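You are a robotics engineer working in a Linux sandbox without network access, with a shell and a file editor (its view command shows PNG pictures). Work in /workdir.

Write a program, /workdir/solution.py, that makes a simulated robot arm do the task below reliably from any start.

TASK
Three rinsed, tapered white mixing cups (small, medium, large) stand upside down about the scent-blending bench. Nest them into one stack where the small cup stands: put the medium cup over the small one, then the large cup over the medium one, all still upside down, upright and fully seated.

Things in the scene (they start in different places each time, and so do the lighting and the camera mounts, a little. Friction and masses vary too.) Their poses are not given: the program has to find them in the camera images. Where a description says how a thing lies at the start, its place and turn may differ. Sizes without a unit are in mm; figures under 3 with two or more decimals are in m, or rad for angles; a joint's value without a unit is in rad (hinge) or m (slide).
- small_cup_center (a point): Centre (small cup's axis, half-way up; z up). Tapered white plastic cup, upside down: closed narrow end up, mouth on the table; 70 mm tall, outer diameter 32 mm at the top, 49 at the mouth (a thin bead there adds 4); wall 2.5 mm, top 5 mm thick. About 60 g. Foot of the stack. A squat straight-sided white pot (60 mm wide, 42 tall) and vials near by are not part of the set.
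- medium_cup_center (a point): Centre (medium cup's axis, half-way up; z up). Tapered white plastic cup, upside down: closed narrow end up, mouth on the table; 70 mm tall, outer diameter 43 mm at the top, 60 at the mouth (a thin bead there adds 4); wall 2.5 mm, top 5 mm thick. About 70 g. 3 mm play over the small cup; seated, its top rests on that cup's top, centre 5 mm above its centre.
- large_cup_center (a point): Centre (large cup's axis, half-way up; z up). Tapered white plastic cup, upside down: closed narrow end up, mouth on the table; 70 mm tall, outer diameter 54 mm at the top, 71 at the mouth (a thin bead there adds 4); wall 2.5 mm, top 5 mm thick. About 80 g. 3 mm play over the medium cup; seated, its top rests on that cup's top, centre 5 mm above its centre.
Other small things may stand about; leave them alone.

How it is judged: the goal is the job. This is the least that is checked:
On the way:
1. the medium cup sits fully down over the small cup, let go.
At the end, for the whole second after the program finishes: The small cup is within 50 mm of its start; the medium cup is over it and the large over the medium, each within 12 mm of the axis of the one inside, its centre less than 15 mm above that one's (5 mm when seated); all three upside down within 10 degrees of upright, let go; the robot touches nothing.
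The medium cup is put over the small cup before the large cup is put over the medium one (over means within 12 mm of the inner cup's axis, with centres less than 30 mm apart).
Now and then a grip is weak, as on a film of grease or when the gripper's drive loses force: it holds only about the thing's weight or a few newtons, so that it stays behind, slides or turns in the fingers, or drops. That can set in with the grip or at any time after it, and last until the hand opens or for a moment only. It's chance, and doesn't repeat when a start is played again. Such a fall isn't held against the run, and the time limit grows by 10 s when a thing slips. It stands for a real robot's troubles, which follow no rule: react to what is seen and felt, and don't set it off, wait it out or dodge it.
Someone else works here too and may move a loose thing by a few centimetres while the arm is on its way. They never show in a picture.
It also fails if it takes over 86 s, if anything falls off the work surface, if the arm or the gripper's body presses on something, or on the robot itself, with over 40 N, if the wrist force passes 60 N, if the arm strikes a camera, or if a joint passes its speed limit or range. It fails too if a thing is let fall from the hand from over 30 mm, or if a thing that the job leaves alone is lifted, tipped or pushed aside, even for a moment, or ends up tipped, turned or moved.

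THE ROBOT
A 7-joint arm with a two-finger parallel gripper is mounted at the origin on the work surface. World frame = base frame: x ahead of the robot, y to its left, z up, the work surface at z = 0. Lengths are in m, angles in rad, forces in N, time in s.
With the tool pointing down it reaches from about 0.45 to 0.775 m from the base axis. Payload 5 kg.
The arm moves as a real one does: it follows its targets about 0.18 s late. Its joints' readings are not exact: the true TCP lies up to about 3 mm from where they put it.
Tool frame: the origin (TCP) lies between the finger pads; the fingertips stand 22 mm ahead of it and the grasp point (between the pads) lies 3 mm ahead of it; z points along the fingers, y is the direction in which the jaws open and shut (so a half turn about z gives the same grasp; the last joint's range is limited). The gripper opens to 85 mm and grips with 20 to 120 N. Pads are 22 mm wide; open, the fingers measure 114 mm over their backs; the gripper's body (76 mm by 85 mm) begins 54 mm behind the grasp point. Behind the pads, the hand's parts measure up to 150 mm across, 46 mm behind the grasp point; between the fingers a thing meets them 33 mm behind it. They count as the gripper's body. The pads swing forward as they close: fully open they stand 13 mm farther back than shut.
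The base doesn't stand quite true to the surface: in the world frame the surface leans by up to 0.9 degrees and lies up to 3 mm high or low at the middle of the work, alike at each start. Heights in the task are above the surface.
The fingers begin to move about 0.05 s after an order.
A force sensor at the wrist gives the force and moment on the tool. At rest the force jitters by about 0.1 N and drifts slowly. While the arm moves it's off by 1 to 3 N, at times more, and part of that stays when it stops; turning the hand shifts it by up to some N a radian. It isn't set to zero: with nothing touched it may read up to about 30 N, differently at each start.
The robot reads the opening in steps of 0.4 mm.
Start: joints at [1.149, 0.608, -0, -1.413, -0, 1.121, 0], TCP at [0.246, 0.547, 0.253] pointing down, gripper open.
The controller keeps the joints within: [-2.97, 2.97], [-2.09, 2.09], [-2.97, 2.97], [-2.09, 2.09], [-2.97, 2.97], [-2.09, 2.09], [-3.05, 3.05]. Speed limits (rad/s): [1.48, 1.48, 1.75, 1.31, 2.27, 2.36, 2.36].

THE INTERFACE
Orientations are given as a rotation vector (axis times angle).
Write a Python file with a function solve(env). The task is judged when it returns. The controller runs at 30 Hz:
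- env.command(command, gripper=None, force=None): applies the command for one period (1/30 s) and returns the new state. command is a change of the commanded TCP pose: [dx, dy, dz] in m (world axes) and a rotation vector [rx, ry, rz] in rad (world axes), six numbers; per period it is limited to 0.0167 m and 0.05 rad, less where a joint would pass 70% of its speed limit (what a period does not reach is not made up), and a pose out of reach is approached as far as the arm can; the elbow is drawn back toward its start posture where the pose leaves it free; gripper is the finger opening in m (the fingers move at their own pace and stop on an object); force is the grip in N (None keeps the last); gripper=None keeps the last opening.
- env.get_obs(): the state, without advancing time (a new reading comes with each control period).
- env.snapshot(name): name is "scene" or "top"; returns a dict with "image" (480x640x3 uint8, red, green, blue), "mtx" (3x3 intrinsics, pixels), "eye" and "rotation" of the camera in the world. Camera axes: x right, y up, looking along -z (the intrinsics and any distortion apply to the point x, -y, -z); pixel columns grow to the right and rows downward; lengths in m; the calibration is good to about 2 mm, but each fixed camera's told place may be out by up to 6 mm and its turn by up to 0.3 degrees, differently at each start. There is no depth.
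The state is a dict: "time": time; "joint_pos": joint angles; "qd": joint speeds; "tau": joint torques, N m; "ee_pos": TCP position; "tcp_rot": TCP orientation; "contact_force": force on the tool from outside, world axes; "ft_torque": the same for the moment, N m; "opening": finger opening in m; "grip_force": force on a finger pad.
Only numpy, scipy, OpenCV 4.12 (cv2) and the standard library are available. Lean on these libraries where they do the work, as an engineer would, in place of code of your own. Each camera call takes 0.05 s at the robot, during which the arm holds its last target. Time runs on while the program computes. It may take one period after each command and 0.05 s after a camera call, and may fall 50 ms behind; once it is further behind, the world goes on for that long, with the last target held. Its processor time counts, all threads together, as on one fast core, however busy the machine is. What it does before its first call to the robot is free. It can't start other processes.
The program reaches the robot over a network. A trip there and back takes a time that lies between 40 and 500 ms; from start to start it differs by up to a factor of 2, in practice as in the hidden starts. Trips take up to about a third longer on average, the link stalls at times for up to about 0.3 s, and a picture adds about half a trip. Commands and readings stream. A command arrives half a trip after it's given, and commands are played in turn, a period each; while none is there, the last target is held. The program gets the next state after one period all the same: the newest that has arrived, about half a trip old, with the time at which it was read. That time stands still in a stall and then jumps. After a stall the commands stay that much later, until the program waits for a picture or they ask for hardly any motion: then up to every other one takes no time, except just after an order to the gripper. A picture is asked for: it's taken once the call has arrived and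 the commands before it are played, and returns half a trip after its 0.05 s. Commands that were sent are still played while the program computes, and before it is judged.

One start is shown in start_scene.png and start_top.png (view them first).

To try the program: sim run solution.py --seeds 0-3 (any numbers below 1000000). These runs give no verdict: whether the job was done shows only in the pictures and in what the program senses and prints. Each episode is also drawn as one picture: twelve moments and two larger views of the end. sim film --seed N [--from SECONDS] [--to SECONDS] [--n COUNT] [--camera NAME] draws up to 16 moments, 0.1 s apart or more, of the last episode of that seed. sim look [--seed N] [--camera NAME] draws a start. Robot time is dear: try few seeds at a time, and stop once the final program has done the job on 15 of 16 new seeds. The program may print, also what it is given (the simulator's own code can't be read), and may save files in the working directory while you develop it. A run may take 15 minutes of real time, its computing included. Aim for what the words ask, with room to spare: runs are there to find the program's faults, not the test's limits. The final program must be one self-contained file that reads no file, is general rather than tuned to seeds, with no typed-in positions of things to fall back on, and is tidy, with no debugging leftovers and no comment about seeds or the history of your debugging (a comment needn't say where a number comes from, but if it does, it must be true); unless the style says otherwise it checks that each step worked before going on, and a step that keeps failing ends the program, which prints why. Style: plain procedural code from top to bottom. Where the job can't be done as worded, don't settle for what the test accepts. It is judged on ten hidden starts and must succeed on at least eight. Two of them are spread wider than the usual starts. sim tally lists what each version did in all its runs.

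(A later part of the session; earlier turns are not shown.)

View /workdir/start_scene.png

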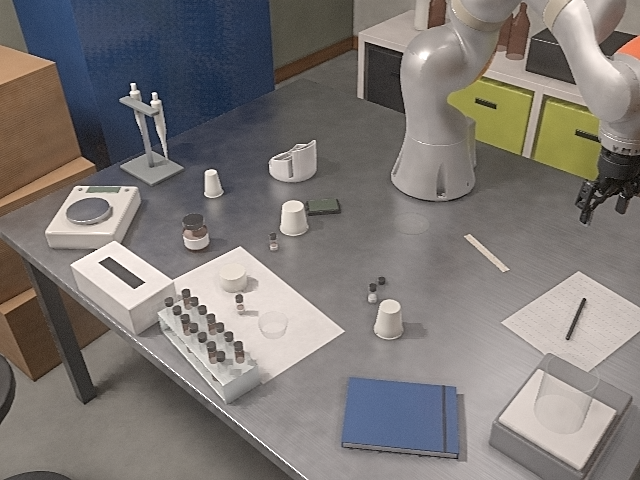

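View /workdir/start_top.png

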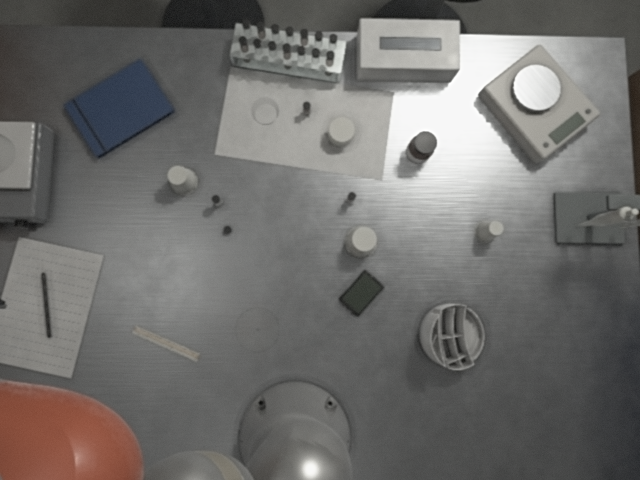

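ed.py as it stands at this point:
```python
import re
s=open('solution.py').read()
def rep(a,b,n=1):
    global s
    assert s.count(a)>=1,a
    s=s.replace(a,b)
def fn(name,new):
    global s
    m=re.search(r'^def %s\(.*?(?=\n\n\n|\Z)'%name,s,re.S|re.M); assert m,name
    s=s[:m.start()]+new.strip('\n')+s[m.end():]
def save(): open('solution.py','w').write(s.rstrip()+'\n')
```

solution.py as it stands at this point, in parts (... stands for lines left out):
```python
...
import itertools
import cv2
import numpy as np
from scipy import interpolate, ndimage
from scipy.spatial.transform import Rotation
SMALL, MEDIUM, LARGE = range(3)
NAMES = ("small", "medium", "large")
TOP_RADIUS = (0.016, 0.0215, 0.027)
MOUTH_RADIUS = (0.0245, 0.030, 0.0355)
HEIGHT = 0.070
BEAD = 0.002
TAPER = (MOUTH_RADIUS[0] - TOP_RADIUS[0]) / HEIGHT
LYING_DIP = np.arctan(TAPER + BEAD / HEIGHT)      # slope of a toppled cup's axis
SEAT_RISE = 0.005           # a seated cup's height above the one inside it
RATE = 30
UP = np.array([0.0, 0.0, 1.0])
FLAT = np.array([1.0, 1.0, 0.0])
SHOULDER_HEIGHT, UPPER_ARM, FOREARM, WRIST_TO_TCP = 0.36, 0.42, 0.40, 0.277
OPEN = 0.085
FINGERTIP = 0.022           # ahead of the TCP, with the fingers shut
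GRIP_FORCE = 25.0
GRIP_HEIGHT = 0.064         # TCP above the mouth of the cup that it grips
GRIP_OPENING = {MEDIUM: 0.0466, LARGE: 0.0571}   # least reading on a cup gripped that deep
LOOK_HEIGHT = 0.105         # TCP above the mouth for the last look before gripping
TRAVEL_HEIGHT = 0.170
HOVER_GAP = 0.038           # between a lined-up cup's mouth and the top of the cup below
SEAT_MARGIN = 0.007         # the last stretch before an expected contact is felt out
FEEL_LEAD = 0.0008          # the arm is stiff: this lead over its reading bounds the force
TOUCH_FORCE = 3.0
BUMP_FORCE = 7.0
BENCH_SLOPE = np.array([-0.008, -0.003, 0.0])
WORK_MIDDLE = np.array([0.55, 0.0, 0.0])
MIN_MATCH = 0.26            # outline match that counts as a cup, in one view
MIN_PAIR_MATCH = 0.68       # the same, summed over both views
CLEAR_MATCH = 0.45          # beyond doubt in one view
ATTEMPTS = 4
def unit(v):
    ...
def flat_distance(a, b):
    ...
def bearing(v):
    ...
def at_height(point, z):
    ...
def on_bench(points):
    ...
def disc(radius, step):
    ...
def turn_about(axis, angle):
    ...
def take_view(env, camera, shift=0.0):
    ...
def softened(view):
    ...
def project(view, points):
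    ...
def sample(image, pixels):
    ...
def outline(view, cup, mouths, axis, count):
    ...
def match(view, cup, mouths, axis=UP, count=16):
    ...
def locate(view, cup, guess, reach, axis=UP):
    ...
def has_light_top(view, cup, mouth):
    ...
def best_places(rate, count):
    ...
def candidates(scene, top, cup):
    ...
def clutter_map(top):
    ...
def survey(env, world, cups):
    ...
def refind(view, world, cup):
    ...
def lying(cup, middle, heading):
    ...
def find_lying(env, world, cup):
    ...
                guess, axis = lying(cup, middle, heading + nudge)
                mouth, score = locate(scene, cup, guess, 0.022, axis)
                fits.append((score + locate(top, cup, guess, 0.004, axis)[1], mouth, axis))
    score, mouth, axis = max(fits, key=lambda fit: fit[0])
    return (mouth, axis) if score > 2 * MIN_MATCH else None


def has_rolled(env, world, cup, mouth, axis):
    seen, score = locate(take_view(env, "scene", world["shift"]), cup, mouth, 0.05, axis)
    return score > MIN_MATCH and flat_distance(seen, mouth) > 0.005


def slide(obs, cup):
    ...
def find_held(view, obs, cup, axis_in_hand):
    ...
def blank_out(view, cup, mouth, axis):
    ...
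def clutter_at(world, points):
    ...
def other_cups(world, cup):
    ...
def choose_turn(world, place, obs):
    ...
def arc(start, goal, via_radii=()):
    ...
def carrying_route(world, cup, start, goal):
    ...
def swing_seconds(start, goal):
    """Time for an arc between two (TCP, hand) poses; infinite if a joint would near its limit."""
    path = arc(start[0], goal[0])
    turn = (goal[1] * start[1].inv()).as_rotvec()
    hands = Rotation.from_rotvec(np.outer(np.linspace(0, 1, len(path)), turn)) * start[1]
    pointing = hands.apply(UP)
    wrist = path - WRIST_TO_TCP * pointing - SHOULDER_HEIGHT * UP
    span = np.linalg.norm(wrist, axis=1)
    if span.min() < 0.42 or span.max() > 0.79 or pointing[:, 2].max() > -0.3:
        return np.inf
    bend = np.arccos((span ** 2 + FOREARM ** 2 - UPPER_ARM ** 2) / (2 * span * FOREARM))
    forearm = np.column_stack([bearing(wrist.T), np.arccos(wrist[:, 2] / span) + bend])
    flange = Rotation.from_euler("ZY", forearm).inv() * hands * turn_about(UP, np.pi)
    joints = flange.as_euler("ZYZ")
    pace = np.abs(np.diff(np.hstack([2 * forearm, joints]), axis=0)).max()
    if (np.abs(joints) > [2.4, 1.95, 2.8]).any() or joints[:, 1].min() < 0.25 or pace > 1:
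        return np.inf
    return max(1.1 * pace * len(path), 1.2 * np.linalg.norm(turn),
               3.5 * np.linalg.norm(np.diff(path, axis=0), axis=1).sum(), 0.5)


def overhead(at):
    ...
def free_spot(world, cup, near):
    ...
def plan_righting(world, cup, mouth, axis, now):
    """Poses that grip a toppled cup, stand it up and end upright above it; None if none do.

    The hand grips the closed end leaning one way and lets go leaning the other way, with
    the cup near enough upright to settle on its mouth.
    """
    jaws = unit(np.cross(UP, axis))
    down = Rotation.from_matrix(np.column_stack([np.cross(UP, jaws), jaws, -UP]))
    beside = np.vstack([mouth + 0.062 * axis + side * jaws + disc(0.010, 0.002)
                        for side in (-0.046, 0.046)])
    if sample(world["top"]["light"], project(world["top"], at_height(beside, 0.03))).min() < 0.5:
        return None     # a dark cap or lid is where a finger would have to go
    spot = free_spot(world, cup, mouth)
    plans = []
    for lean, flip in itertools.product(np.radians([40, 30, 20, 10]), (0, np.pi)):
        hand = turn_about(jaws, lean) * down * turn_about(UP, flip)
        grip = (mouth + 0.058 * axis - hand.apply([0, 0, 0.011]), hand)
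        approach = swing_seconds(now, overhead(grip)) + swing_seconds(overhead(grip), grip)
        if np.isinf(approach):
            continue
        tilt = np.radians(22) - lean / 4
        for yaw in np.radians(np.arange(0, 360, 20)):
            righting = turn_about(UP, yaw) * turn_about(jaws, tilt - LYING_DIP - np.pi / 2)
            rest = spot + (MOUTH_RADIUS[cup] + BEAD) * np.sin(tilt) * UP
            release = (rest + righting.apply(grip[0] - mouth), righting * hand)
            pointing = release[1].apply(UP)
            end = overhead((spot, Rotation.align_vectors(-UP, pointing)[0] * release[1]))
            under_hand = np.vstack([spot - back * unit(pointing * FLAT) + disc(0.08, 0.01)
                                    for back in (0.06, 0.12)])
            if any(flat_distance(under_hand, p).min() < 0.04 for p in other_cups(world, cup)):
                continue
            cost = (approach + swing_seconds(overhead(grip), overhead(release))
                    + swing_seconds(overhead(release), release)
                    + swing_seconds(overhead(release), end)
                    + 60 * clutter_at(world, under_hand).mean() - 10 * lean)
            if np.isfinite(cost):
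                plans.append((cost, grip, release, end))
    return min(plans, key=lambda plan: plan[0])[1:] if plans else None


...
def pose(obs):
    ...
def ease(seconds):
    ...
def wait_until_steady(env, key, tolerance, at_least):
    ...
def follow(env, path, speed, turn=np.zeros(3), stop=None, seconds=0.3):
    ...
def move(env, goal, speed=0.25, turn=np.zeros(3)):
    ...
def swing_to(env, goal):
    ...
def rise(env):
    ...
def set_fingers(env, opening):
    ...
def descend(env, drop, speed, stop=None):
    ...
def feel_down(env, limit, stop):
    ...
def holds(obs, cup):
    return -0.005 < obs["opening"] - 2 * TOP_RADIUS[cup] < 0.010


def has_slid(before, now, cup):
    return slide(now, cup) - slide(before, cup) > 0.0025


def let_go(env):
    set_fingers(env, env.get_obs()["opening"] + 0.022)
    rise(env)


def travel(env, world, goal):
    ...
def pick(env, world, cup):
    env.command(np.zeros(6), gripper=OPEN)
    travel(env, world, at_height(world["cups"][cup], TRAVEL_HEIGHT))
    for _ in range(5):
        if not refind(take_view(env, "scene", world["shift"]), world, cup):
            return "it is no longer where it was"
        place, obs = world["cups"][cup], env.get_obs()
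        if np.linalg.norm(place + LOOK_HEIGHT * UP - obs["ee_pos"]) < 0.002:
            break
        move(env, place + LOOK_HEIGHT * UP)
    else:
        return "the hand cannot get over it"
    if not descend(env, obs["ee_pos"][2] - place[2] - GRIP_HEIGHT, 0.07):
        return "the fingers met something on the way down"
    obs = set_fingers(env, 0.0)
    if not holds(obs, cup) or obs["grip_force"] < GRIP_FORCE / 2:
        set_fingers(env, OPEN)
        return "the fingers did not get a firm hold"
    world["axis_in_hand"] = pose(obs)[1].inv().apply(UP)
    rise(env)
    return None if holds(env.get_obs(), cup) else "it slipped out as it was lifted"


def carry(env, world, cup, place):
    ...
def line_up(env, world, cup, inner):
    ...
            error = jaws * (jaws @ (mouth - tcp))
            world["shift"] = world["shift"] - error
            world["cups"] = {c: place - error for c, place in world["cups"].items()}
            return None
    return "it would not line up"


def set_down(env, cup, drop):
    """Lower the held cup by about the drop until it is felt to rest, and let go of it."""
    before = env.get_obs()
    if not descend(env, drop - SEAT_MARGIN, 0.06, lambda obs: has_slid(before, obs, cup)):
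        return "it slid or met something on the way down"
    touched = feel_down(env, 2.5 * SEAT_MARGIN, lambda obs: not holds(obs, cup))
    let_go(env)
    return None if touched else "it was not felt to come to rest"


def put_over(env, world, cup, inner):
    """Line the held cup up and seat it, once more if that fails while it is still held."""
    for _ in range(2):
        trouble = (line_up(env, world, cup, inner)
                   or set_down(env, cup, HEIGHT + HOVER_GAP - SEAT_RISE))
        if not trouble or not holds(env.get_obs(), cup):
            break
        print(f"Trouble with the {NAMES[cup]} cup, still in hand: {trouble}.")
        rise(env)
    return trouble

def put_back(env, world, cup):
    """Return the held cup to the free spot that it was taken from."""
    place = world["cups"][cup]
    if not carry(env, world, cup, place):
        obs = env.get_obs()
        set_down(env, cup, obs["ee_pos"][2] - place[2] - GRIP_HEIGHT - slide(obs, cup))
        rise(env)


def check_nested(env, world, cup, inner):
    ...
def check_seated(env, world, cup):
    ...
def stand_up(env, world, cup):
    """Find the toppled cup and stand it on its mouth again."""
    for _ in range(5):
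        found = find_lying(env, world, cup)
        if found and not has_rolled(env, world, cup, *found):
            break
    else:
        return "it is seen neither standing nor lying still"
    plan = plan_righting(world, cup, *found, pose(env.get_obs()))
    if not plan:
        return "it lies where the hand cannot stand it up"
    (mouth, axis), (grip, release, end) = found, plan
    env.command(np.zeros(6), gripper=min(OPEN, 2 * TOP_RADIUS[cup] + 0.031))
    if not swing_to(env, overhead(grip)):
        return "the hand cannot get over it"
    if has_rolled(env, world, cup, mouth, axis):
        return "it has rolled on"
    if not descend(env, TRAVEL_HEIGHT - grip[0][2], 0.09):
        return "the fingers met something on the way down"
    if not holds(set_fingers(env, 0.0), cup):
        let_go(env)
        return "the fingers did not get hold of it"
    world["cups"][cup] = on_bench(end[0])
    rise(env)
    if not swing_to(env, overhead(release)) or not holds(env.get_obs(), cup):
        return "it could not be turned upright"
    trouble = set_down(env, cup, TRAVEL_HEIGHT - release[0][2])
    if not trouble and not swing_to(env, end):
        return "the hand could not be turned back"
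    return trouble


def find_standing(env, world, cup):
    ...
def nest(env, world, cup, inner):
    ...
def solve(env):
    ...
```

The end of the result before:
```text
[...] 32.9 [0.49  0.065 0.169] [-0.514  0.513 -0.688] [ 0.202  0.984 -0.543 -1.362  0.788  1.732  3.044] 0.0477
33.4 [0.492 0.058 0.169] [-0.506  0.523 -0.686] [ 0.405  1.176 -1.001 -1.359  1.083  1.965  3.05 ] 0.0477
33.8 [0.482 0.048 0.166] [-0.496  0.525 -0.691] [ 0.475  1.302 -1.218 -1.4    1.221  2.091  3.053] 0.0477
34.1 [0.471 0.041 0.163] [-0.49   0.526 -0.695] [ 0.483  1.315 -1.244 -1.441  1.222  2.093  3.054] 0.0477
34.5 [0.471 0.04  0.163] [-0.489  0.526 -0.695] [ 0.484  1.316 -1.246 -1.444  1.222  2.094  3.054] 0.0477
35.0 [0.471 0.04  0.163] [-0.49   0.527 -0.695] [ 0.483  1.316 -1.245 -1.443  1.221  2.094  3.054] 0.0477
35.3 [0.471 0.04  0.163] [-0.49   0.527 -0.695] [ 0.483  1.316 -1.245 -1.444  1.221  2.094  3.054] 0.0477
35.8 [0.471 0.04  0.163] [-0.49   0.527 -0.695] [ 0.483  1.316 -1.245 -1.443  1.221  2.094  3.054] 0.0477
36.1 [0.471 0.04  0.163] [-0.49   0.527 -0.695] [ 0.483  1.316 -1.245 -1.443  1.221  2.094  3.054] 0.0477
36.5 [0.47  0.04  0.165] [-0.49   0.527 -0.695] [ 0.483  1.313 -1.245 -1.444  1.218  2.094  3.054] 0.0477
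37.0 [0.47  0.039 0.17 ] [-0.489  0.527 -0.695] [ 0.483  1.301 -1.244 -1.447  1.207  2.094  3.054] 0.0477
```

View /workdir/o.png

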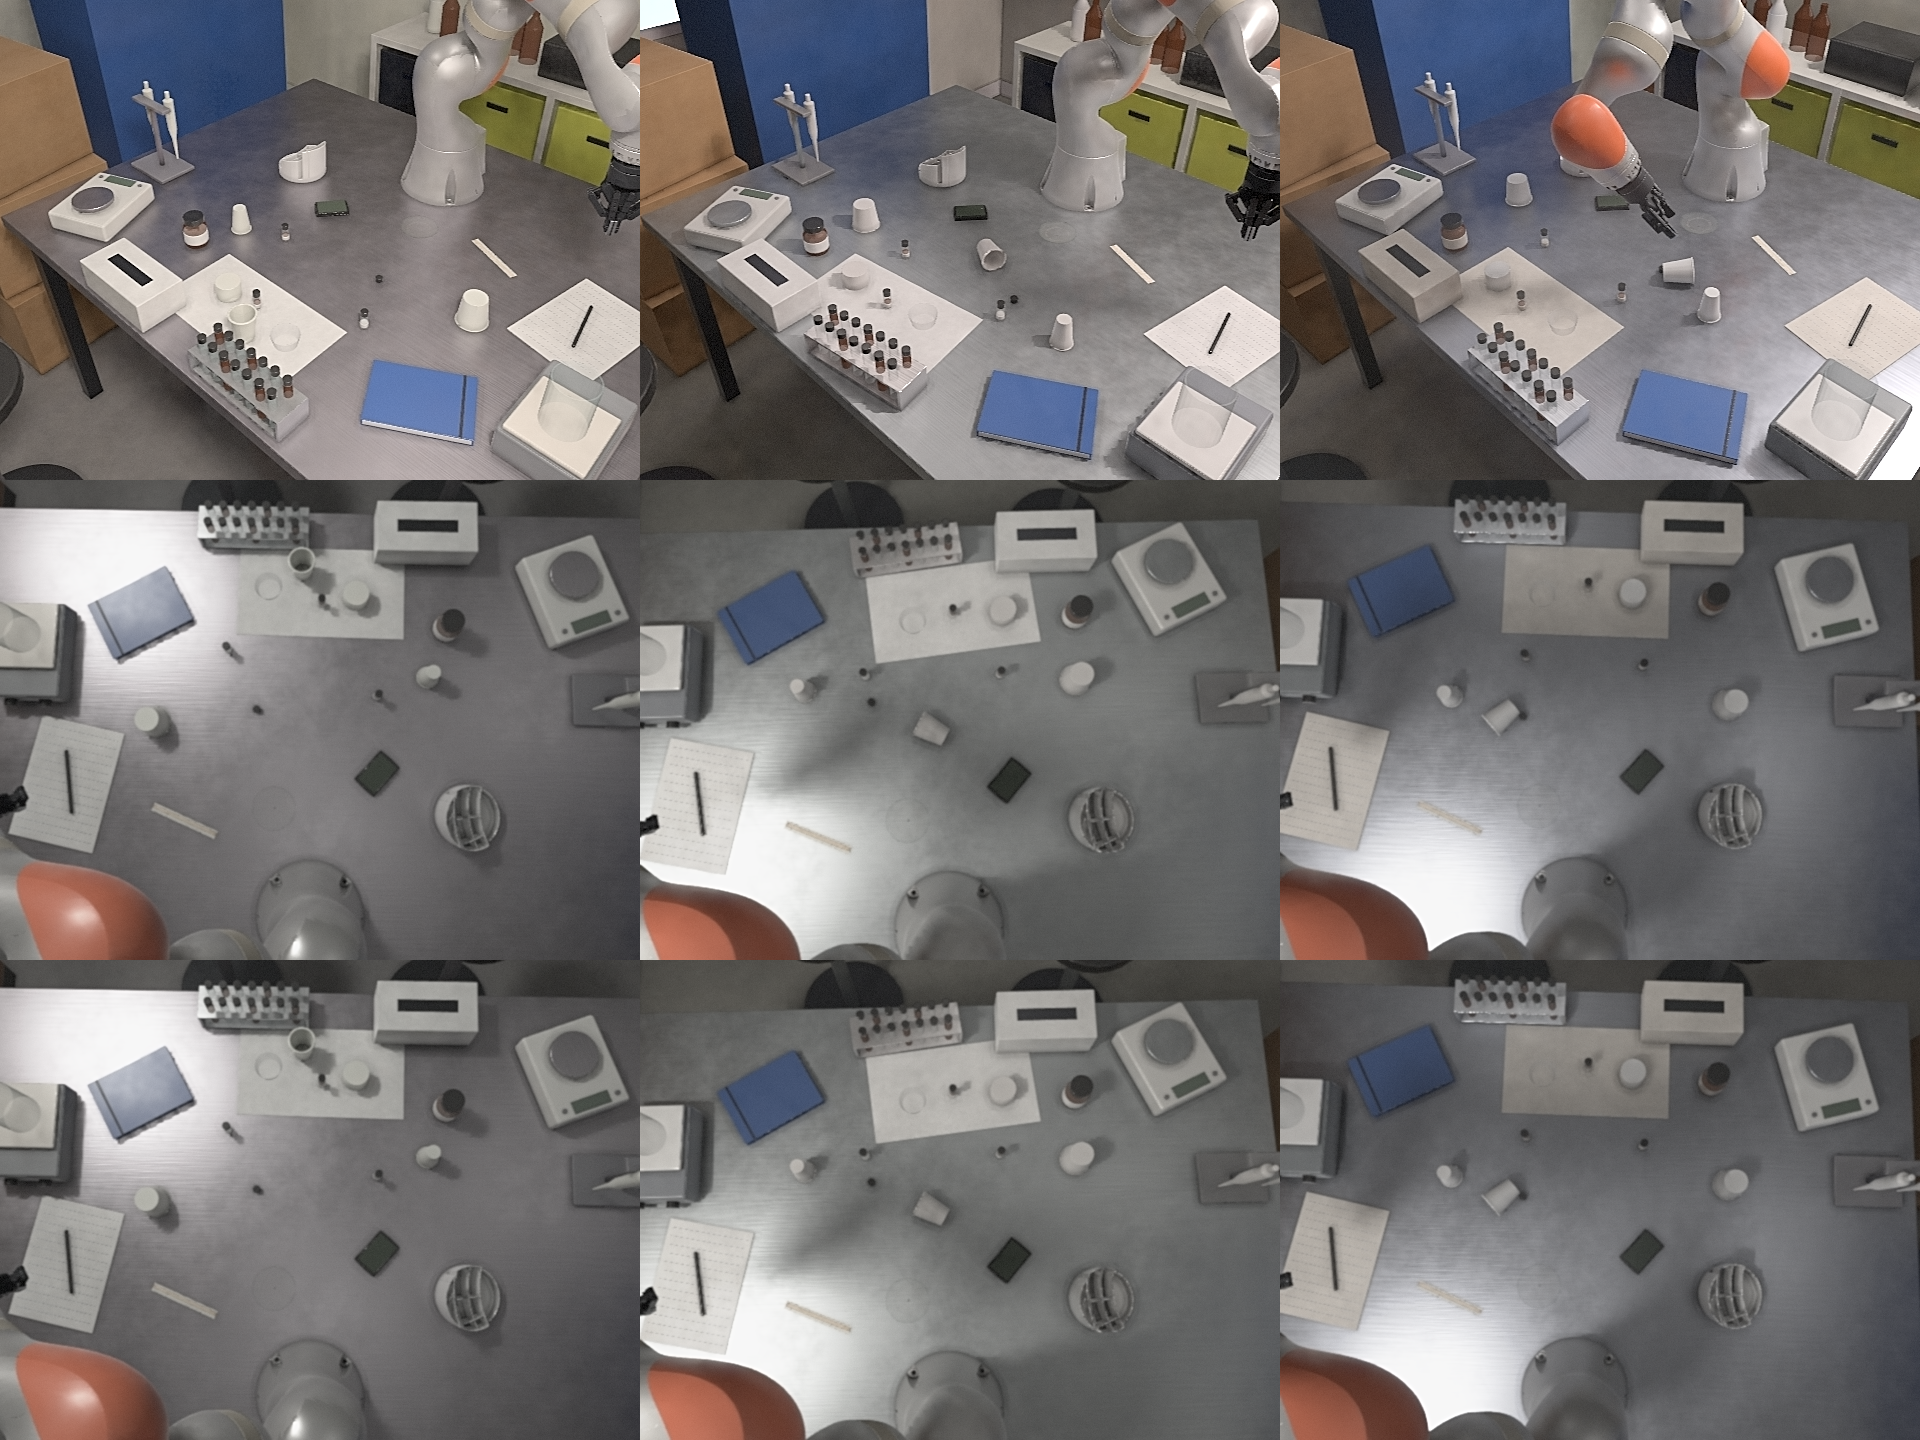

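```bash
cd /workdir; cat > e5.py <<'E'
from ed import *
rep('''    if span.min() < 0.42 or span.max() > 0.79 or pointing[:, 2].max() > -0.3:
''','''    if (span.min() < 0.42 or span.max() > 0.79 or pointing[:, 2].max() > -0.25
            or np.linalg.norm(turn) > 2.9):
''')
rep('[40, 30, 20, 10]','[40, 30, 20, 10, 0]')
rep('tilt = np.radians(22) - lean / 4','tilt = np.radians(24) - 0.3 * lean')
fn('has_rolled','''
def rolled_by(env, world, cup, mouth, axis):
    """How far a toppled cup is seen to have moved from where it lay."""
    seen, score = locate(take_view(env, "scene", world["shift"]), cup, mouth, 0.05, axis)
    return (seen - mouth) * (score > MIN_MATCH)
''')
rep('not has_rolled(env, world, cup, *found):','np.linalg.norm(rolled_by(env, world, cup, *found)) < 0.012:')
rep('''    if has_rolled(env, world, cup, mouth, axis):
''','''    rolled = rolled_by(env, world, cup, mouth, axis)
    if np.linalg.norm(rolled) > 0.025 or not swing_to(env, overhead((grip[0] + rolled, grip[1]))):
''')
fn('let_go','''
def let_go(env, cup):
    set_fingers(env, GRIP_OPENING[cup] + 0.024)
    rise(env)
''')
rep('let_go(env)','let_go(env, cup)')
fn('set_down','''
def set_down(env, cup, drop):
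    """Lower the held cup by about the drop until it is felt to rest, and let go of it."""
    now = env.get_obs()
    feel_from = now["ee_pos"][2] - slide(now, cup) - drop + SEAT_MARGIN
    while not descend(env, now["ee_pos"][2] - slide(now, cup) - feel_from, 0.07,
                      lambda obs: has_slid(now, obs, cup)):
        before, now = now, env.get_obs()
        if not holds(now, cup):
            return "it slipped out on the way down"
        if not has_slid(before, now, cup):
            return "it met something on the way down"
    touched = feel_down(env, 2.5 * SEAT_MARGIN, lambda obs: not holds(obs, cup))
    let_go(env, cup)
    return None if touched else "it was not felt to come to rest"
''')
rep('''    return None if holds(env.get_obs(), cup) else "it slipped out as it was lifted"''','''    return None if slide(env.get_obs(), cup) < 0.005 else "it slipped as it was lifted"''')
rep('''    if not carry(env, world, cup, place):
''','''    if flat_distance(env.get_obs()["ee_pos"], place) < 0.01 or not carry(env, world, cup, place):
''')
save()
E
python3 e5.py; cat solution.py trace.txt drop.txt > devdrop.py; sim run devdrop.py --seeds 6,9,10
```

```text
seed 6: ran (80.67 s, 3.96 s of it while the program computed)
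  peaks (forces smoothed over 0.04 s; joint_speed as a share of its limit): {'wrist_N': 15.5, 'joint_speed': 0.66}
  printed:
    Trouble with the large cup: it slipped out on the way.
    The large cup has toppled: it was stood up again.
    The three cups are nested.
    tag 79503 [' 6.6', ' 8.4', ' 7.4']
seed 9: ran (51.44 s, 22.76 s of it while the program computed)
  peaks (forces smoothed over 0.04 s; joint_speed as a share of its limit): {'wrist_N': 11.81, 'joint_speed': 0.58}; upsets: ['medium_cup was moved 22 mm at 3.8 s']
  printed:
    Trouble with the medium cup: it slipped out on the way.
    The medium cup has toppled: it is seen neither standing nor lying still.
    The medium cup has toppled: it is seen neither standing nor lying still.
    The medium cup has toppled: it is seen neither standing nor lying still.
    The medium cup has toppled: it is seen neither standing nor lying still.
    Stopped at the medium cup: it could not be stood up.
    tag 36186 []
seed 10: ran (83.92 s, 4.6 s of it while the program computed)
  peaks (forces smoothed over 0.04 s; joint_speed as a share of its limit): {'wrist_N': 13.4, 'joint_speed': 0.66}
  printed:
    Trouble with the medium cup: it slipped out on the way.
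    The medium cup has toppled: it was stood up again.
    The three cups are nested.
    tag 93534 [' 10.8', ' 7.2', ' 6.8']
seed 6 drawn, picture: /workdir/pics/film_35_6.png
seed 9 drawn, picture: /workdir/pics/film_35_9.png
seed 10 drawn, picture: /workdir/pics/film_35_10.png
3 run
```

View /workdir/pics/film_35_6.png

```bash
cd /workdir; python3 -c "
from solution import *
import solution,pickle
np.set_printoptions(precision=3,suppress=True)
class E:
    def __init__(s,d): s.d=d
    def snapshot(s,n): return s.d[n]
s,log,ev=pickle.load(open('data/r_36186.pkl','rb')); w={'cups':{},'raised':{}}
survey(E({x[1]:x[2] for x in s[:2]}),w,[0,1,2]); w['first_top']=w['top']
for i,x in enumerate(s[:50]):
    if x[1]=='top' and i>1: print(x[3]['time'],find_lying(E({y[1]:y[2] for y in s[i-1:i+1]}),w,1))
"; cat solution.py
```

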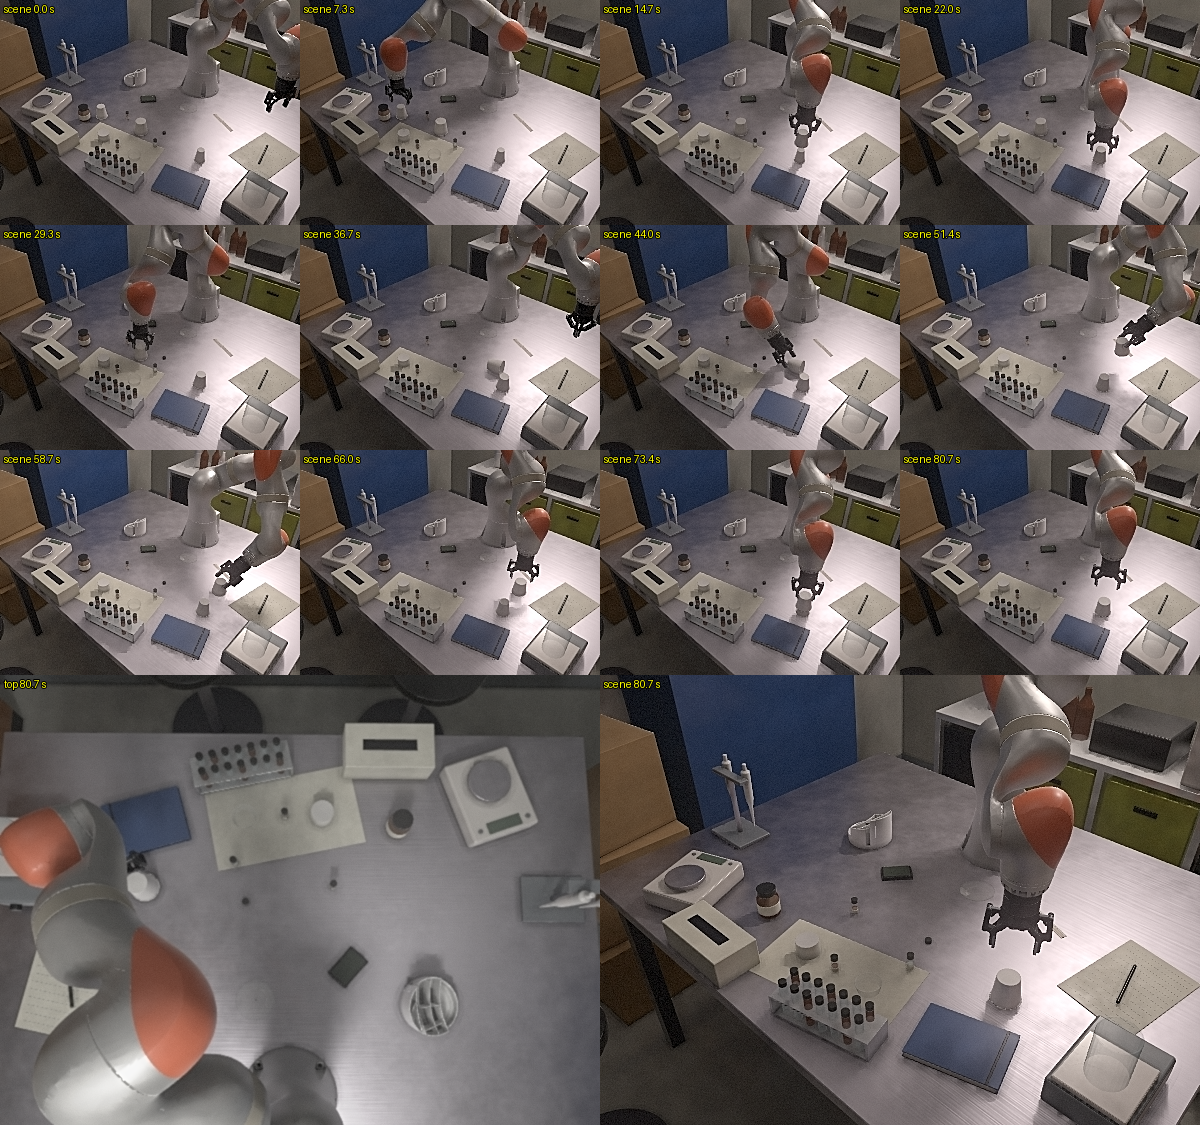

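```text
15.3417 None
16.825 None
17.9667 None
19.0167 None
20.075 None
21.2333 None
22.35 None
24.4 None
25.8167 None
26.9417 None
28.05 None
29.1917 None
30.3083 None
31.3167 None
33.4417 None
34.8167 None
35.8833 None
36.975 None
38.0583 None
39.1333 None
40.2083 None
"""Nest three upturned cups: the medium over the small, then the large over the medium.

Cups are found by matching their projected outline to image edges. A held cup is
lined up with its target by sight and seated by touch. A cup's position is the
centre of its mouth. Pixels are complex numbers, column + 1j * row.
"""
import itertools

import cv2
import numpy as np
from scipy import interpolate, ndimage
from scipy.spatial.transform import Rotation

SMALL, MEDIUM, LARGE = range(3)
NAMES = ("small", "medium", "large")
TOP_RADIUS = (0.016, 0.0215, 0.027)
MOUTH_RADIUS = (0.0245, 0.030, 0.0355)
HEIGHT = 0.070
BEAD = 0.002
TAPER = (MOUTH_RADIUS[0] - TOP_RADIUS[0]) / HEIGHT
LYING_DIP = np.arctan(TAPER + BEAD / HEIGHT)      # slope of a toppled cup's axis
SEAT_RISE = 0.005           # a seated cup's height above the one inside it

RATE = 30
UP = np.array([0.0, 0.0, 1.0])
FLAT = np.array([1.0, 1.0, 0.0])
SHOULDER_HEIGHT, UPPER_ARM, FOREARM, WRIST_TO_TCP = 0.36, 0.42, 0.40, 0.277
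OPEN = 0.085
FINGERTIP = 0.022           # ahead of the TCP, with the fingers shut
GRIP_FORCE = 25.0
GRIP_HEIGHT = 0.064         # TCP above the mouth of the cup that it grips
GRIP_OPENING = {MEDIUM: 0.0466, LARGE: 0.0571}   # least reading on a cup gripped that deep
LOOK_HEIGHT = 0.105         # TCP above the mouth for the last look before gripping
TRAVEL_HEIGHT = 0.170
HOVER_GAP = 0.038           # between a lined-up cup's mouth and the top of the cup below
SEAT_MARGIN = 0.007         # the last stretch before an expected contact is felt out
FEEL_LEAD = 0.0008          # the arm is stiff: this lead over its reading bounds the force
TOUCH_FORCE = 3.0
BUMP_FORCE = 7.0

BENCH_SLOPE = np.array([-0.008, -0.003, 0.0])
WORK_MIDDLE = np.array([0.55, 0.0, 0.0])
MIN_MATCH = 0.26            # outline match that counts as a cup, in one view
MIN_PAIR_MATCH = 0.68       # the same, summed over both views
CLEAR_MATCH = 0.45          # beyond doubt in one view
ATTEMPTS = 4


# ---------------------------------------------------------------- geometry

def unit(v):
    return v / (np.linalg.norm(v, axis=-1, keepdims=True) + 1e-12)


def flat_distance(a, b):
    return np.linalg.norm((a - b) * FLAT, axis=-1)


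def bearing(v):
    return np.arctan2(v[1], v[0])


def at_height(point, z):
    return point * FLAT + z * UP


def on_bench(points):
    return at_height(points, ((points - WORK_MIDDLE) @ BENCH_SLOPE)[..., None])


def disc(radius, step):
    """Level offsets on a square grid, out to the radius."""
    ticks = np.arange(-radius, radius + step / 2, step)
    points = np.stack(np.meshgrid(ticks, ticks, [0.0]), axis=-1).reshape(-1, 3)
    return points[np.linalg.norm(points, axis=1) <= radius + step / 2]


def turn_about(axis, angle):
    return Rotation.from_rotvec(axis * angle)


# ---------------------------------------------------------------- vision

def take_view(env, camera, shift=0.0):
    """A picture with its edge field; shift corrects the camera's told place."""
    shot = env.snapshot(camera)
    lab = cv2.cvtColor(shot["image"].astype(np.float32) / 255, cv2.COLOR_RGB2Lab)
    lab = cv2.GaussianBlur(lab, (0, 0), 0.6)
    gradient = (cv2.Scharr(lab, -1, 1, 0) + 1j * cv2.Scharr(lab, -1, 0, 1)) / 32
    # Squaring drops the sign: a cup may be lighter or darker than the bench behind it.
    squared = (gradient ** 2).sum(axis=2)
    strength = np.sqrt(np.abs(squared)) + 1e-6
    crest = (strength / cv2.dilate(strength, np.ones((3, 3)))) ** 2
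    return {"mtx": shot["mtx"], "eye": shot["eye"] + shift,
            "rot": Rotation.from_rotvec(shot["rotation"]).as_matrix(),
            "light": lab[..., 0] / np.median(lab[::4, ::4, 0]),
            "edges": crest * squared / (strength * (strength + 1.0))}


def softened(view):
    """The view with its edges widened, for a coarse search."""
    return dict(view, edges=ndimage.gaussian_filter(view["edges"], 0.8))


def project(view, points):
    x, y, z = np.moveaxis((points - view["eye"]) @ view["rot"], -1, 0)
    k = view["mtx"]
    return (k[0, 2] - k[0, 0] * x / z) + 1j * (k[1, 2] + k[1, 1] * y / z)


def sample(image, pixels):
    return ndimage.map_coordinates(image, [pixels.imag, pixels.real], order=1)


def outline(view, cup, mouths, axis, count):
    """Midpoints and spans of the segments of a cup's visible edges, for each position."""
    mouths = mouths[:, None, :]
    sight = view["eye"] - mouths
    along = (sight @ axis)[..., None]
    across = sight - along * axis
    front = unit(across)
    side = np.cross(axis, front)
    distance = np.linalg.norm(across, axis=-1, keepdims=True) + 1e-9
    limb = np.arccos(np.clip((MOUTH_RADIUS[cup] - TAPER * along) / distance, -1, 1))
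    sweep = np.linspace(-1, 1, count + 1)[:, None]
    rise = np.linspace(4 * BEAD, HEIGHT, count // 2 + 1)[:, None]
    wall = MOUTH_RADIUS[cup] - TAPER * rise
    curves = [(np.where(along > HEIGHT, np.pi, limb) * sweep, TOP_RADIUS[cup], HEIGHT),
              (np.where(along < 0, np.pi, limb) * sweep, MOUTH_RADIUS[cup] + BEAD, BEAD / 2),
              (limb, wall, rise), (-limb, wall, rise)]
    midpoints, spans = [], []
    for angle, radius, height in curves:
        outward = np.cos(angle) * front + np.sin(angle) * side
        curve = project(view, mouths + height * axis + radius * outward)
        midpoints.append((curve[:, 1:] + curve[:, :-1]) / 2)
        spans.append(np.diff(curve))
    return np.hstack(midpoints), np.hstack(spans)


def match(view, cup, mouths, axis=UP, count=16):
    """How well the image's edges follow the cup's outline at each position, up to 1."""
    pixels, spans = outline(view, cup, mouths, axis, count)
    lengths = np.abs(spans) + 1e-9
    agreement = -(sample(view["edges"], pixels) * np.conj(spans) ** 2).real / lengths
    return agreement.sum(axis=1) / lengths.sum(axis=1)


def locate(view, cup, guess, reach, axis=UP):
    """The best position within reach of the guess, at its height, and the match there."""
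    best = guess
    for offsets, count in ((disc(reach, 0.002), 16), (disc(0.002, 0.0004), 32)):
        scores = match(view, cup, best + offsets, axis, count)
        best = best + offsets[scores.argmax()]
    return best, scores.max()


def has_light_top(view, cup, mouth):
    top = mouth + HEIGHT * UP + disc(0.7 * TOP_RADIUS[cup], 0.004)
    return np.median(sample(view["light"], project(view, top))) > 0.7


def best_places(rate, count):
    """The bench points in and near the arm's reach at which rate(points) peaks highest."""
    x, y = np.meshgrid(np.arange(0.15, 0.85, 0.004), np.arange(-0.7, 0.7, 0.004))
    places = on_bench(np.stack([x, y, 0 * x], axis=-1))
    in_reach = (np.hypot(x, y) > 0.33) & (np.hypot(x, y) < 0.83)
    scores = np.zeros(x.shape)
    scores[in_reach] = rate(places[in_reach])
    peaks = scores == ndimage.maximum_filter(scores, 9)
    return places[peaks][np.argsort(-scores[peaks])[:count]]


def candidates(scene, top, cup):
    """Places that look like the cup to both cameras: (match, scene's position, top's)."""
    found = []
    for place in best_places(lambda points: match(softened(scene), cup, points, count=8), 16):
        in_scene, scene_score = locate(scene, cup, place, 0.012)
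        in_top, top_score = locate(top, cup, in_scene, 0.034)
        if scene_score + top_score > MIN_PAIR_MATCH and has_light_top(top, cup, in_top):
            found.append((scene_score + top_score, in_scene, in_top))
    return found


def clutter_map(top):
    """Per pixel of the top view, from 0 to 1, how much it stands out from the bench."""
    light = np.clip(top["light"] * 80, 1, 255).astype(np.uint8)
    contrast = np.abs(np.log(light / cv2.medianBlur(light, 71)))
    return cv2.dilate(np.clip((contrast - 0.2) / 0.3, 0, 1), np.ones((7, 7)))


def survey(env, world, cups):
    """Find the given cups standing anywhere on the bench, with the arm out of the way."""
    scene, top = take_view(env, "scene"), take_view(env, "top")
    world.update(eye=scene["eye"], top=top, clutter=clutter_map(top))
    found = [candidates(scene, top, cup) for cup in cups]
    rivals = sum(found, [])
    found = [[a for a in places
              if not any(flat_distance(a[1], b[1]) < 0.03 and b[0] > a[0] + 0.1 for b in rivals)]
             for places in found]
    layouts = [layout for layout in itertools.product(*found)
               if all(flat_distance(a[1], b[1]) > 0.045
                      for a, b in itertools.combinations(layout, 2))]
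    if not layouts:
        return False
    _, in_scene, in_top = zip(*max(layouts, key=lambda layout: sum(a[0] for a in layout)))
    # Both cameras are a little out; that matters less in the top one, so it weighs more.
    world.setdefault("shift", 0.65 * FLAT * np.mean(np.subtract(in_top, in_scene), axis=0))
    scene["eye"] = scene["eye"] + world["shift"]
    for cup, place in zip(cups, in_scene):
        guess = on_bench(place + world["shift"]) + world["raised"].get(cup, 0.0) * UP
        world["cups"][cup] = locate(scene, cup, guess, 0.016)[0]
    return True


def refind(view, world, cup):
    """Check where a cup stands, as someone may have moved it; False if it is not seen."""
    known = world["cups"][cup]
    score_there = locate(view, cup, known, 0.0)[1]
    mouth, score = locate(view, cup, known, 0.06)
    if score < MIN_MATCH:
        return False
    if score > 1.2 * score_there:
        world["cups"][cup] = mouth
    return True


def lying(cup, middle, heading):
    """Mouth and axis of a cup on its side over a bench point, closed end toward the heading."""
    axis = Rotation.from_euler("ZY", [heading, LYING_DIP]).apply([1, 0, 0])
    return middle + (MOUTH_RADIUS[cup] + BEAD) * UP - HEIGHT / 2 * axis * FLAT, axis


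def find_lying(env, world, cup):
    """Mouth and axis of the toppled cup, sought where the bench has changed; or None."""
    scene, top = take_view(env, "scene", world["shift"]), take_view(env, "top")
    coarse = softened(top)
    change = cv2.GaussianBlur(np.abs(top["light"] - world["first_top"]["light"]), (0, 0), 8)
    fits = []
    for place in best_places(lambda p: sample(change, project(top, p + 0.03 * UP)), 4):
        rough = []
        for heading in np.radians(np.arange(0, 360, 10)):
            middles = place + disc(0.068, 0.004)
            scores = match(coarse, cup, *lying(cup, middles, heading), count=8)
            rough.append((scores.max(), heading, middles[scores.argmax()]))
        for _, heading, middle in sorted(rough, key=lambda fit: -fit[0])[:3]:
            for nudge in np.radians([-3.3, 0, 3.3]):
                guess, axis = lying(cup, middle, heading + nudge)
                mouth, score = locate(scene, cup, guess, 0.022, axis)
                fits.append((score + locate(top, cup, guess, 0.004, axis)[1], mouth, axis))
    score, mouth, axis = max(fits, key=lambda fit: fit[0])
    return (mouth, axis) if score > 2 * MIN_MATCH else None


def rolled_by(env, world, cup, mouth, axis):
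    """How far a toppled cup is seen to have moved from where it lay."""
    seen, score = locate(take_view(env, "scene", world["shift"]), cup, mouth, 0.05, axis)
    return (seen - mouth) * (score > MIN_MATCH)


def slide(obs, cup):
    """How far the held cup has slid down in the jaws, which follow its taper."""
    return max(0.0, GRIP_OPENING[cup] - obs["opening"]) / (2 * TAPER)


def find_held(view, obs, cup, axis_in_hand):
    """Position and axis of the cup in the hand, which may have slid or swung; or None."""
    tcp, hand = pose(obs)
    pivot = tcp + hand.apply([0, 0, FINGERTIP / 2])
    hang = GRIP_HEIGHT - FINGERTIP / 2 + slide(obs, cup)
    fits = []
    for swing in np.radians(np.arange(-24, 25, 4)):
        axis = (hand * Rotation.from_euler("y", swing)).apply(axis_in_hand)
        mouth, score = locate(view, cup, pivot - hang * axis, 0.018, axis)
        fits.append((score - 0.07 * (swing != 0), mouth, axis))
    score, mouth, axis = max(fits, key=lambda fit: fit[0])
    return (mouth, axis) if score > 0.2 else None


def blank_out(view, cup, mouth, axis):
    """Remove a cup's edges from the view, so that they are not taken for another's."""
    pixels = outline(view, cup, mouth[None], axis, 32)[0][0]
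    hull = cv2.convexHull(np.column_stack([pixels.real, pixels.imag]).round().astype(np.int32))
    mask = cv2.fillConvexPoly(np.zeros(view["edges"].shape, np.uint8), hull, 1)
    view["edges"][cv2.dilate(mask, np.ones((3, 3))) > 0] = 0


# ---------------------------------------------------------------- planning

def clutter_at(world, points):
    return sample(world["clutter"], project(world["top"], at_height(points, 0.04)))


def other_cups(world, cup):
    return [place for other, place in world["cups"].items() if other != cup]


def choose_turn(world, place, obs):
    """The hand's turn on going to a place: fingers clear of neighbours and of the camera's view."""
    tcp, hand = pose(obs)
    across_view = unit(np.cross(UP, world["eye"] - place))
    options = []
    for angle in np.radians(np.arange(-45, 46, 15)):
        jaws = turn_about(UP, angle).apply(across_view)
        fingers = np.vstack([place + side * jaws + disc(0.024, 0.004) for side in (-0.068, 0.068)])
        options.append((clutter_at(world, fingers).mean() + 0.2 * angle ** 2, jaws))
    jaws = min(options, key=lambda option: option[0])[1]
    turns = bearing(jaws) - bearing(hand.apply([0, 1, 0])) + np.pi * np.arange(-3, 4)
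    last_joint = obs["joint_pos"][6] + bearing(place) - bearing(tcp) - turns
    return min(turns[np.abs(last_joint) < 2.3], key=abs) * UP


def arc(start, goal, via_radii=()):
    """A path that swings round the base, through the given distances from it."""
    share = np.linspace(0, 1, 80)
    radii = [np.hypot(*start[:2]), *via_radii, np.hypot(*goal[:2])]
    radius = interpolate.pchip_interpolate(np.linspace(0, 1, len(radii)), radii, share)
    angle = np.linspace(bearing(start), bearing(goal), len(share))
    return np.column_stack([radius * np.cos(angle), radius * np.sin(angle),
                            np.linspace(start[2], goal[2], len(share))])


def carrying_route(world, cup, start, goal):
    """A short arc that takes the load over as few things as possible."""
    footprint = disc(0.048, 0.008)
    routes = []
    for via_radii in itertools.product(np.arange(0.46, 0.69, 0.055), repeat=3):
        path = arc(start, goal, via_radii)
        below = clutter_at(world, path[1:, None] + footprint).mean(axis=1)
        for place in other_cups(world, cup):
            below += 0.5 * (flat_distance(path[1:], place) < 0.09)
        routes.append((flat_distance(path[1:], path[:-1]) @ (1 + 20 * below), path))
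    return min(routes, key=lambda route: route[0])[1]


def swing_seconds(start, goal):
    """Time for an arc between two (TCP, hand) poses; infinite if a joint would near its limit."""
< truncated lines 358-414 >
...aw in np.radians(np.arange(0, 360, 20)):
            righting = turn_about(UP, yaw) * turn_about(jaws, tilt - LYING_DIP - np.pi / 2)
            rest = spot + (MOUTH_RADIUS[cup] + BEAD) * np.sin(tilt) * UP
            release = (rest + righting.apply(grip[0] - mouth), righting * hand)
            pointing = release[1].apply(UP)
            end = overhead((spot, Rotation.align_vectors(-UP, pointing)[0] * release[1]))
            under_hand = np.vstack([spot - back * unit(pointing * FLAT) + disc(0.08, 0.01)
                                    for back in (0.06, 0.12)])
            if any(flat_distance(under_hand, p).min() < 0.04 for p in other_cups(world, cup)):
                continue
            cost = (approach + swing_seconds(overhead(grip), overhead(release))
                    + swing_seconds(overhead(release), release)
                    + swing_seconds(overhead(release), end)
                    + 60 * clutter_at(world, under_hand).mean() - 10 * lean)
            if np.isfinite(cost):
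                plans.append((cost, grip, release, end))
    return min(plans, key=lambda plan: plan[0])[1:] if plans else None


# ---------------------------------------------------------------- motion

def pose(obs):
    return np.array(obs["ee_pos"]), Rotation.from_rotvec(obs["tcp_rot"])


def ease(seconds):
    """The share of a move that is done after each period."""
    phase = np.linspace(0, 1, int(seconds * RATE) + 2)
    return phase ** 2 * (3 - 2 * phase)


def wait_until_steady(env, key, tolerance, at_least):
    """Hold still until a reading stops changing, by the robot's clock, as the link may stall."""
    last = env.get_obs()
    start = last["time"]
    while True:
        obs = env.command(np.zeros(6))
        if obs["time"] - last["time"] > 0.09:
            steady = np.linalg.norm(obs[key] - last[key]) < tolerance
            if obs["time"] - start > (at_least if steady else 3.0):
                return obs
            last = obs


def follow(env, path, speed, turn=np.zeros(3), stop=None, seconds=0.3):
    """Ease along a path from rest to rest while turning, unless stop(obs) cuts it short."""
    way = np.r_[0, np.cumsum(np.linalg.norm(np.diff(path, axis=0), axis=1) + 1e-9)]
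    share = ease(max(seconds, 1.5 * way[-1] / speed, 1.3 * np.linalg.norm(turn),
                     np.sqrt(6 * way[-1])))
    points = interpolate.make_interp_spline(way / way[-1], path, k=1)(share)
    for step in np.diff(np.hstack([points, np.outer(share, turn)]), axis=0):
        obs = env.command(step)
        if stop and stop(obs):
            break
    wait_until_steady(env, "ee_pos", 0.0003, 0.35)


def move(env, goal, speed=0.25, turn=np.zeros(3)):
    follow(env, np.array([env.get_obs()["ee_pos"], goal]), speed, turn)


def swing_to(env, goal):
    """Go to a (TCP, hand) pose, making up any shortfall; False if it is not reached."""
    for _ in range(3):
        now = pose(env.get_obs())
        turn = (goal[1] * now[1].inv()).as_rotvec()
        if np.linalg.norm(goal[0] - now[0]) < 0.002 and np.linalg.norm(turn) < 0.02:
            return True
        seconds = min(swing_seconds(now, goal), 6.0)
        follow(env, arc(now[0], goal[0]), 0.45, turn, seconds=seconds)
    return False


def rise(env):
    tcp = env.get_obs()["ee_pos"]
    if tcp[2] < TRAVEL_HEIGHT - 0.002:
        move(env, at_height(tcp, TRAVEL_HEIGHT))


def set_fingers(env, opening):
    env.command(np.zeros(6), gripper=min(opening, OPEN), force=GRIP_FORCE)
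    return wait_until_steady(env, "opening", 0.0002, 0.6)


def descend(env, drop, speed, stop=None):
    """Go straight down; on a bump or on stop(obs), draw back at once and return False."""
    obs = env.get_obs()
    resting, height = obs["contact_force"][2], obs["ee_pos"][2]
    for step in np.r_[np.diff(drop * ease(1.5 * abs(drop) / speed + 0.2)), np.zeros(6)]:
        obs = env.command(np.r_[-step * UP, 0, 0, 0])
        height -= step
        if obs["contact_force"][2] - resting > BUMP_FORCE or (stop and stop(obs)):
            for _ in range(3):
                env.command(np.r_[(obs["ee_pos"][2] + 0.003 - height) / 3 * UP, 0, 0, 0])
            wait_until_steady(env, "ee_pos", 0.0003, 0.35)
            return False
    wait_until_steady(env, "ee_pos", 0.0003, 0.0)
    return True


def feel_down(env, limit, stop):
    """Creep down until something is touched; False if nothing is, within the limit."""
    readings = [env.command(np.zeros(6)) for _ in range(5)]
    resting = np.mean([obs["contact_force"][2] for obs in readings])
    obs = readings[-1]
    start = target = obs["ee_pos"][2]
    deadline = obs["time"] + 12.0
    while target > start - limit and obs["time"] < deadline and not stop(obs):
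        step = np.clip(target - (obs["ee_pos"][2] - FEEL_LEAD), 0, 0.00012)
        target -= step
        obs = env.command(np.r_[-step * UP, 0, 0, 0])
        if obs["contact_force"][2] - resting > TOUCH_FORCE:
            env.command(np.r_[(obs["ee_pos"][2] - target) * UP, 0, 0, 0])
            return True
    return False


# ---------------------------------------------------------------- the job
# Each step returns None if it worked, or else what went wrong.

def holds(obs, cup):
    return -0.005 < obs["opening"] - 2 * TOP_RADIUS[cup] < 0.010


def has_slid(before, now, cup):
    return slide(now, cup) - slide(before, cup) > 0.0025


def let_go(env, cup):
    set_fingers(env, GRIP_OPENING[cup] + 0.024)
    rise(env)


def travel(env, world, goal):
    """Take the empty hand to a point, pointing straight down."""
    plumb = Rotation.align_vectors(-UP, pose(env.get_obs())[1].apply(UP))[0]
    if plumb.magnitude() > 0.02:
        move(env, env.get_obs()["ee_pos"], turn=plumb.as_rotvec())
    obs = env.get_obs()
    follow(env, arc(obs["ee_pos"], goal), 0.45, choose_turn(world, goal, obs))


def pick(env, world, cup):
    env.command(np.zeros(6), gripper=OPEN)
    travel(env, world, at_height(world["cups"][cup], TRAVEL_HEIGHT))
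    for _ in range(5):
        if not refind(take_view(env, "scene", world["shift"]), world, cup):
            return "it is no longer where it was"
        place, obs = world["cups"][cup], env.get_obs()
        if np.linalg.norm(place + LOOK_HEIGHT * UP - obs["ee_pos"]) < 0.002:
            break
        move(env, place + LOOK_HEIGHT * UP)
    else:
        return "the hand cannot get over it"
    if not descend(env, obs["ee_pos"][2] - place[2] - GRIP_HEIGHT, 0.07):
        return "the fingers met something on the way down"
    obs = set_fingers(env, 0.0)
    if not holds(obs, cup) or obs["grip_force"] < GRIP_FORCE / 2:
        set_fingers(env, OPEN)
        return "the fingers did not get a firm hold"
    world["axis_in_hand"] = pose(obs)[1].inv().apply(UP)
    rise(env)
    return None if slide(env.get_obs(), cup) < 0.005 else "it slipped as it was lifted"


def carry(env, world, cup, place):
    obs = env.get_obs()
    route = carrying_route(world, cup, obs["ee_pos"], at_height(place, TRAVEL_HEIGHT))
    follow(env, route, 0.25, choose_turn(world, place, obs), lambda obs: not holds(obs, cup))
    return None if holds(env.get_obs(), cup) else "it slipped out on the way"


def line_up(env, world, cup, inner):
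    """Bring the held cup upright over the inner one, high enough for both to be seen."""
    for _ in range(5):
        view = take_view(env, "scene", world["shift"])
        obs = env.get_obs()
        held = holds(obs, cup) and find_held(view, obs, cup, world["axis_in_hand"])
        if not held:
            return "it is not seen in the hand"
        (mouth, axis), (tcp, hand) = held, pose(obs)
        blank_out(view, cup, mouth, axis)
        if not refind(view, world, inner):
            return f"the {NAMES[inner]} cup is no longer where it was"
        goal = world["cups"][inner] + (HEIGHT + HOVER_GAP) * UP
        levelling = Rotation.align_vectors(UP, axis)[0]
        move(env, goal + levelling.apply(tcp - mouth), 0.1, levelling.as_rotvec())
        if (flat_distance(goal, mouth) < 0.005 and levelling.magnitude() < 0.05
                and not has_slid(obs, env.get_obs(), cup)):
            # The jaws centre the cup, so an offset seen along them is the camera's error.
            jaws = hand.apply([0, 1, 0]) * FLAT
            error = jaws * (jaws @ (mouth - tcp))
            world["shift"] = world["shift"] - error
            world["cups"] = {c: place - error for c, place in world["cups"].items()}
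            return None
    return "it would not line up"


def set_down(env, cup, drop):
    """Lower the held cup by about the drop until it is felt to rest, and let go of it."""
    now = env.get_obs()
    feel_from = now["ee_pos"][2] - slide(now, cup) - drop + SEAT_MARGIN
    while not descend(env, now["ee_pos"][2] - slide(now, cup) - feel_from, 0.07,
                      lambda obs: has_slid(now, obs, cup)):
        before, now = now, env.get_obs()
        if not holds(now, cup):
            return "it slipped out on the way down"
        if not has_slid(before, now, cup):
            return "it met something on the way down"
    touched = feel_down(env, 2.5 * SEAT_MARGIN, lambda obs: not holds(obs, cup))
    let_go(env, cup)
    return None if touched else "it was not felt to come to rest"


def put_over(env, world, cup, inner):
    """Line the held cup up and seat it, once more if that fails while it is still held."""
    for _ in range(2):
        trouble = (line_up(env, world, cup, inner)
                   or set_down(env, cup, HEIGHT + HOVER_GAP - SEAT_RISE))
        if not trouble or not holds(env.get_obs(), cup):
            break
        print(f"Trouble with the {NAMES[cup]} cup, still in hand: {trouble}.")
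        rise(env)
    return trouble


def put_back(env, world, cup):
    """Return the held cup to the free spot that it was taken from."""
    place = world["cups"][cup]
    if flat_distance(env.get_obs()["ee_pos"], place) < 0.01 or not carry(env, world, cup, place):
        obs = env.get_obs()
        set_down(env, cup, obs["ee_pos"][2] - place[2] - GRIP_HEIGHT - slide(obs, cup))
        rise(env)


def check_nested(env, world, cup, inner):
    """Check that the cup, and not the inner one, is now seen upright where that one stood."""
    view, place = take_view(env, "scene", world["shift"]), world["cups"][inner]
    mouth, score = locate(view, cup, place + SEAT_RISE * UP, 0.03)
    if score < max(MIN_MATCH, locate(view, inner, place, 0.05)[1]):
        return f"it is not seen over the {NAMES[inner]} cup"
    world["cups"][cup] = mouth
    return None


def check_seated(env, world, cup):
    """Touch the top of a cup that slipped onto the stack, to learn if it went fully down."""
    env.command(np.zeros(6), gripper=0.0)
    above = world["cups"][cup] + (HEIGHT + FINGERTIP + SEAT_MARGIN) * UP
    travel(env, world, at_height(above, TRAVEL_HEIGHT))
    seated = (descend(env, TRAVEL_HEIGHT - above[2], 0.05)
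              and feel_down(env, 2 * SEAT_MARGIN, lambda obs: False))
    rise(env)
    return None if seated else "it slipped onto the stack but is not seated"


def stand_up(env, world, cup):
    """Find the toppled cup and stand it on its mouth again."""
    for _ in range(5):
        found = find_lying(env, world, cup)
        if found and np.linalg.norm(rolled_by(env, world, cup, *found)) < 0.012:
            break
    else:
        return "it is seen neither standing nor lying still"
    plan = plan_righting(world, cup, *found, pose(env.get_obs()))
    if not plan:
        return "it lies where the hand cannot stand it up"
    (mouth, axis), (grip, release, end) = found, plan
    env.command(np.zeros(6), gripper=min(OPEN, 2 * TOP_RADIUS[cup] + 0.031))
    if not swing_to(env, overhead(grip)):
        return "the hand cannot get over it"
    rolled = rolled_by(env, world, cup, mouth, axis)
    if np.linalg.norm(rolled) > 0.025 or not swing_to(env, overhead((grip[0] + rolled, grip[1]))):
        return "it has rolled on"
    if not descend(env, TRAVEL_HEIGHT - grip[0][2], 0.09):
        return "the fingers met something on the way down"
    if not holds(set_fingers(env, 0.0), cup):
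        let_go(env, cup)
        return "the fingers did not get hold of it"
    world["cups"][cup] = on_bench(end[0])
    rise(env)
    if not swing_to(env, overhead(release)) or not holds(env.get_obs(), cup):
        return "it could not be turned upright"
    trouble = set_down(env, cup, TRAVEL_HEIGHT - release[0][2])
    if not trouble and not swing_to(env, end):
        return "the hand could not be turned back"
    return trouble


def find_standing(env, world, cup):
    """After a mishap, find the cups again, standing this one up if it has toppled."""
    for _ in range(ATTEMPTS):
        if holds(env.get_obs(), cup):
            return "it could not be put down"
        view = take_view(env, "scene", world["shift"])
        mouth, score = locate(view, cup, world["cups"][cup], 0.03)
        if score > CLEAR_MATCH:
            world["cups"][cup] = mouth
            return None
        travel(env, world, world["home"])
        if survey(env, world, list(world["cups"])):
            return None
        if not survey(env, world, [other for other in world["cups"] if other != cup]):
            return "another cup is no longer seen standing"
        trouble = stand_up(env, world, cup)
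        print(f"The {NAMES[cup]} cup has toppled: {trouble or 'it was stood up again'}.")
        rise(env)
    return "it could not be stood up"


def nest(env, world, cup, inner):
    """Put the cup over the inner one, looking afresh and trying again after any trouble."""
    for _ in range(ATTEMPTS):
        trouble = (pick(env, world, cup)
                   or carry(env, world, cup, world["cups"][inner])
                   or put_over(env, world, cup, inner)
                   or check_nested(env, world, cup, inner))
        if not trouble:
            return None
        print(f"Trouble with the {NAMES[cup]} cup: {trouble}.")
        rise(env)
        if holds(env.get_obs(), cup):
            put_back(env, world, cup)
        if not check_nested(env, world, cup, inner):
            return check_seated(env, world, cup)
        trouble = find_standing(env, world, cup)
        if trouble:
            return trouble
    return f"still not nested after {ATTEMPTS} attempts"


def solve(env):
    world = {"home": np.array(env.get_obs()["ee_pos"]), "cups": {}, "raised": {}}
    if not any(survey(env, world, [SMALL, MEDIUM, LARGE]) for _ in range(ATTEMPTS)):
        print("Stopped: the three cups were not found.")
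        return
    world["first_top"] = world["top"]
    for cup, inner in ((MEDIUM, SMALL), (LARGE, MEDIUM)):
        trouble = nest(env, world, cup, inner)
        if trouble:
            print(f"Stopped at the {NAMES[cup]} cup: {trouble}.")
            return
        del world["cups"][inner]
        world["raised"][cup] = world["raised"].get(inner, 0.0) + SEAT_RISE
    print("The three cups are nested.")
```

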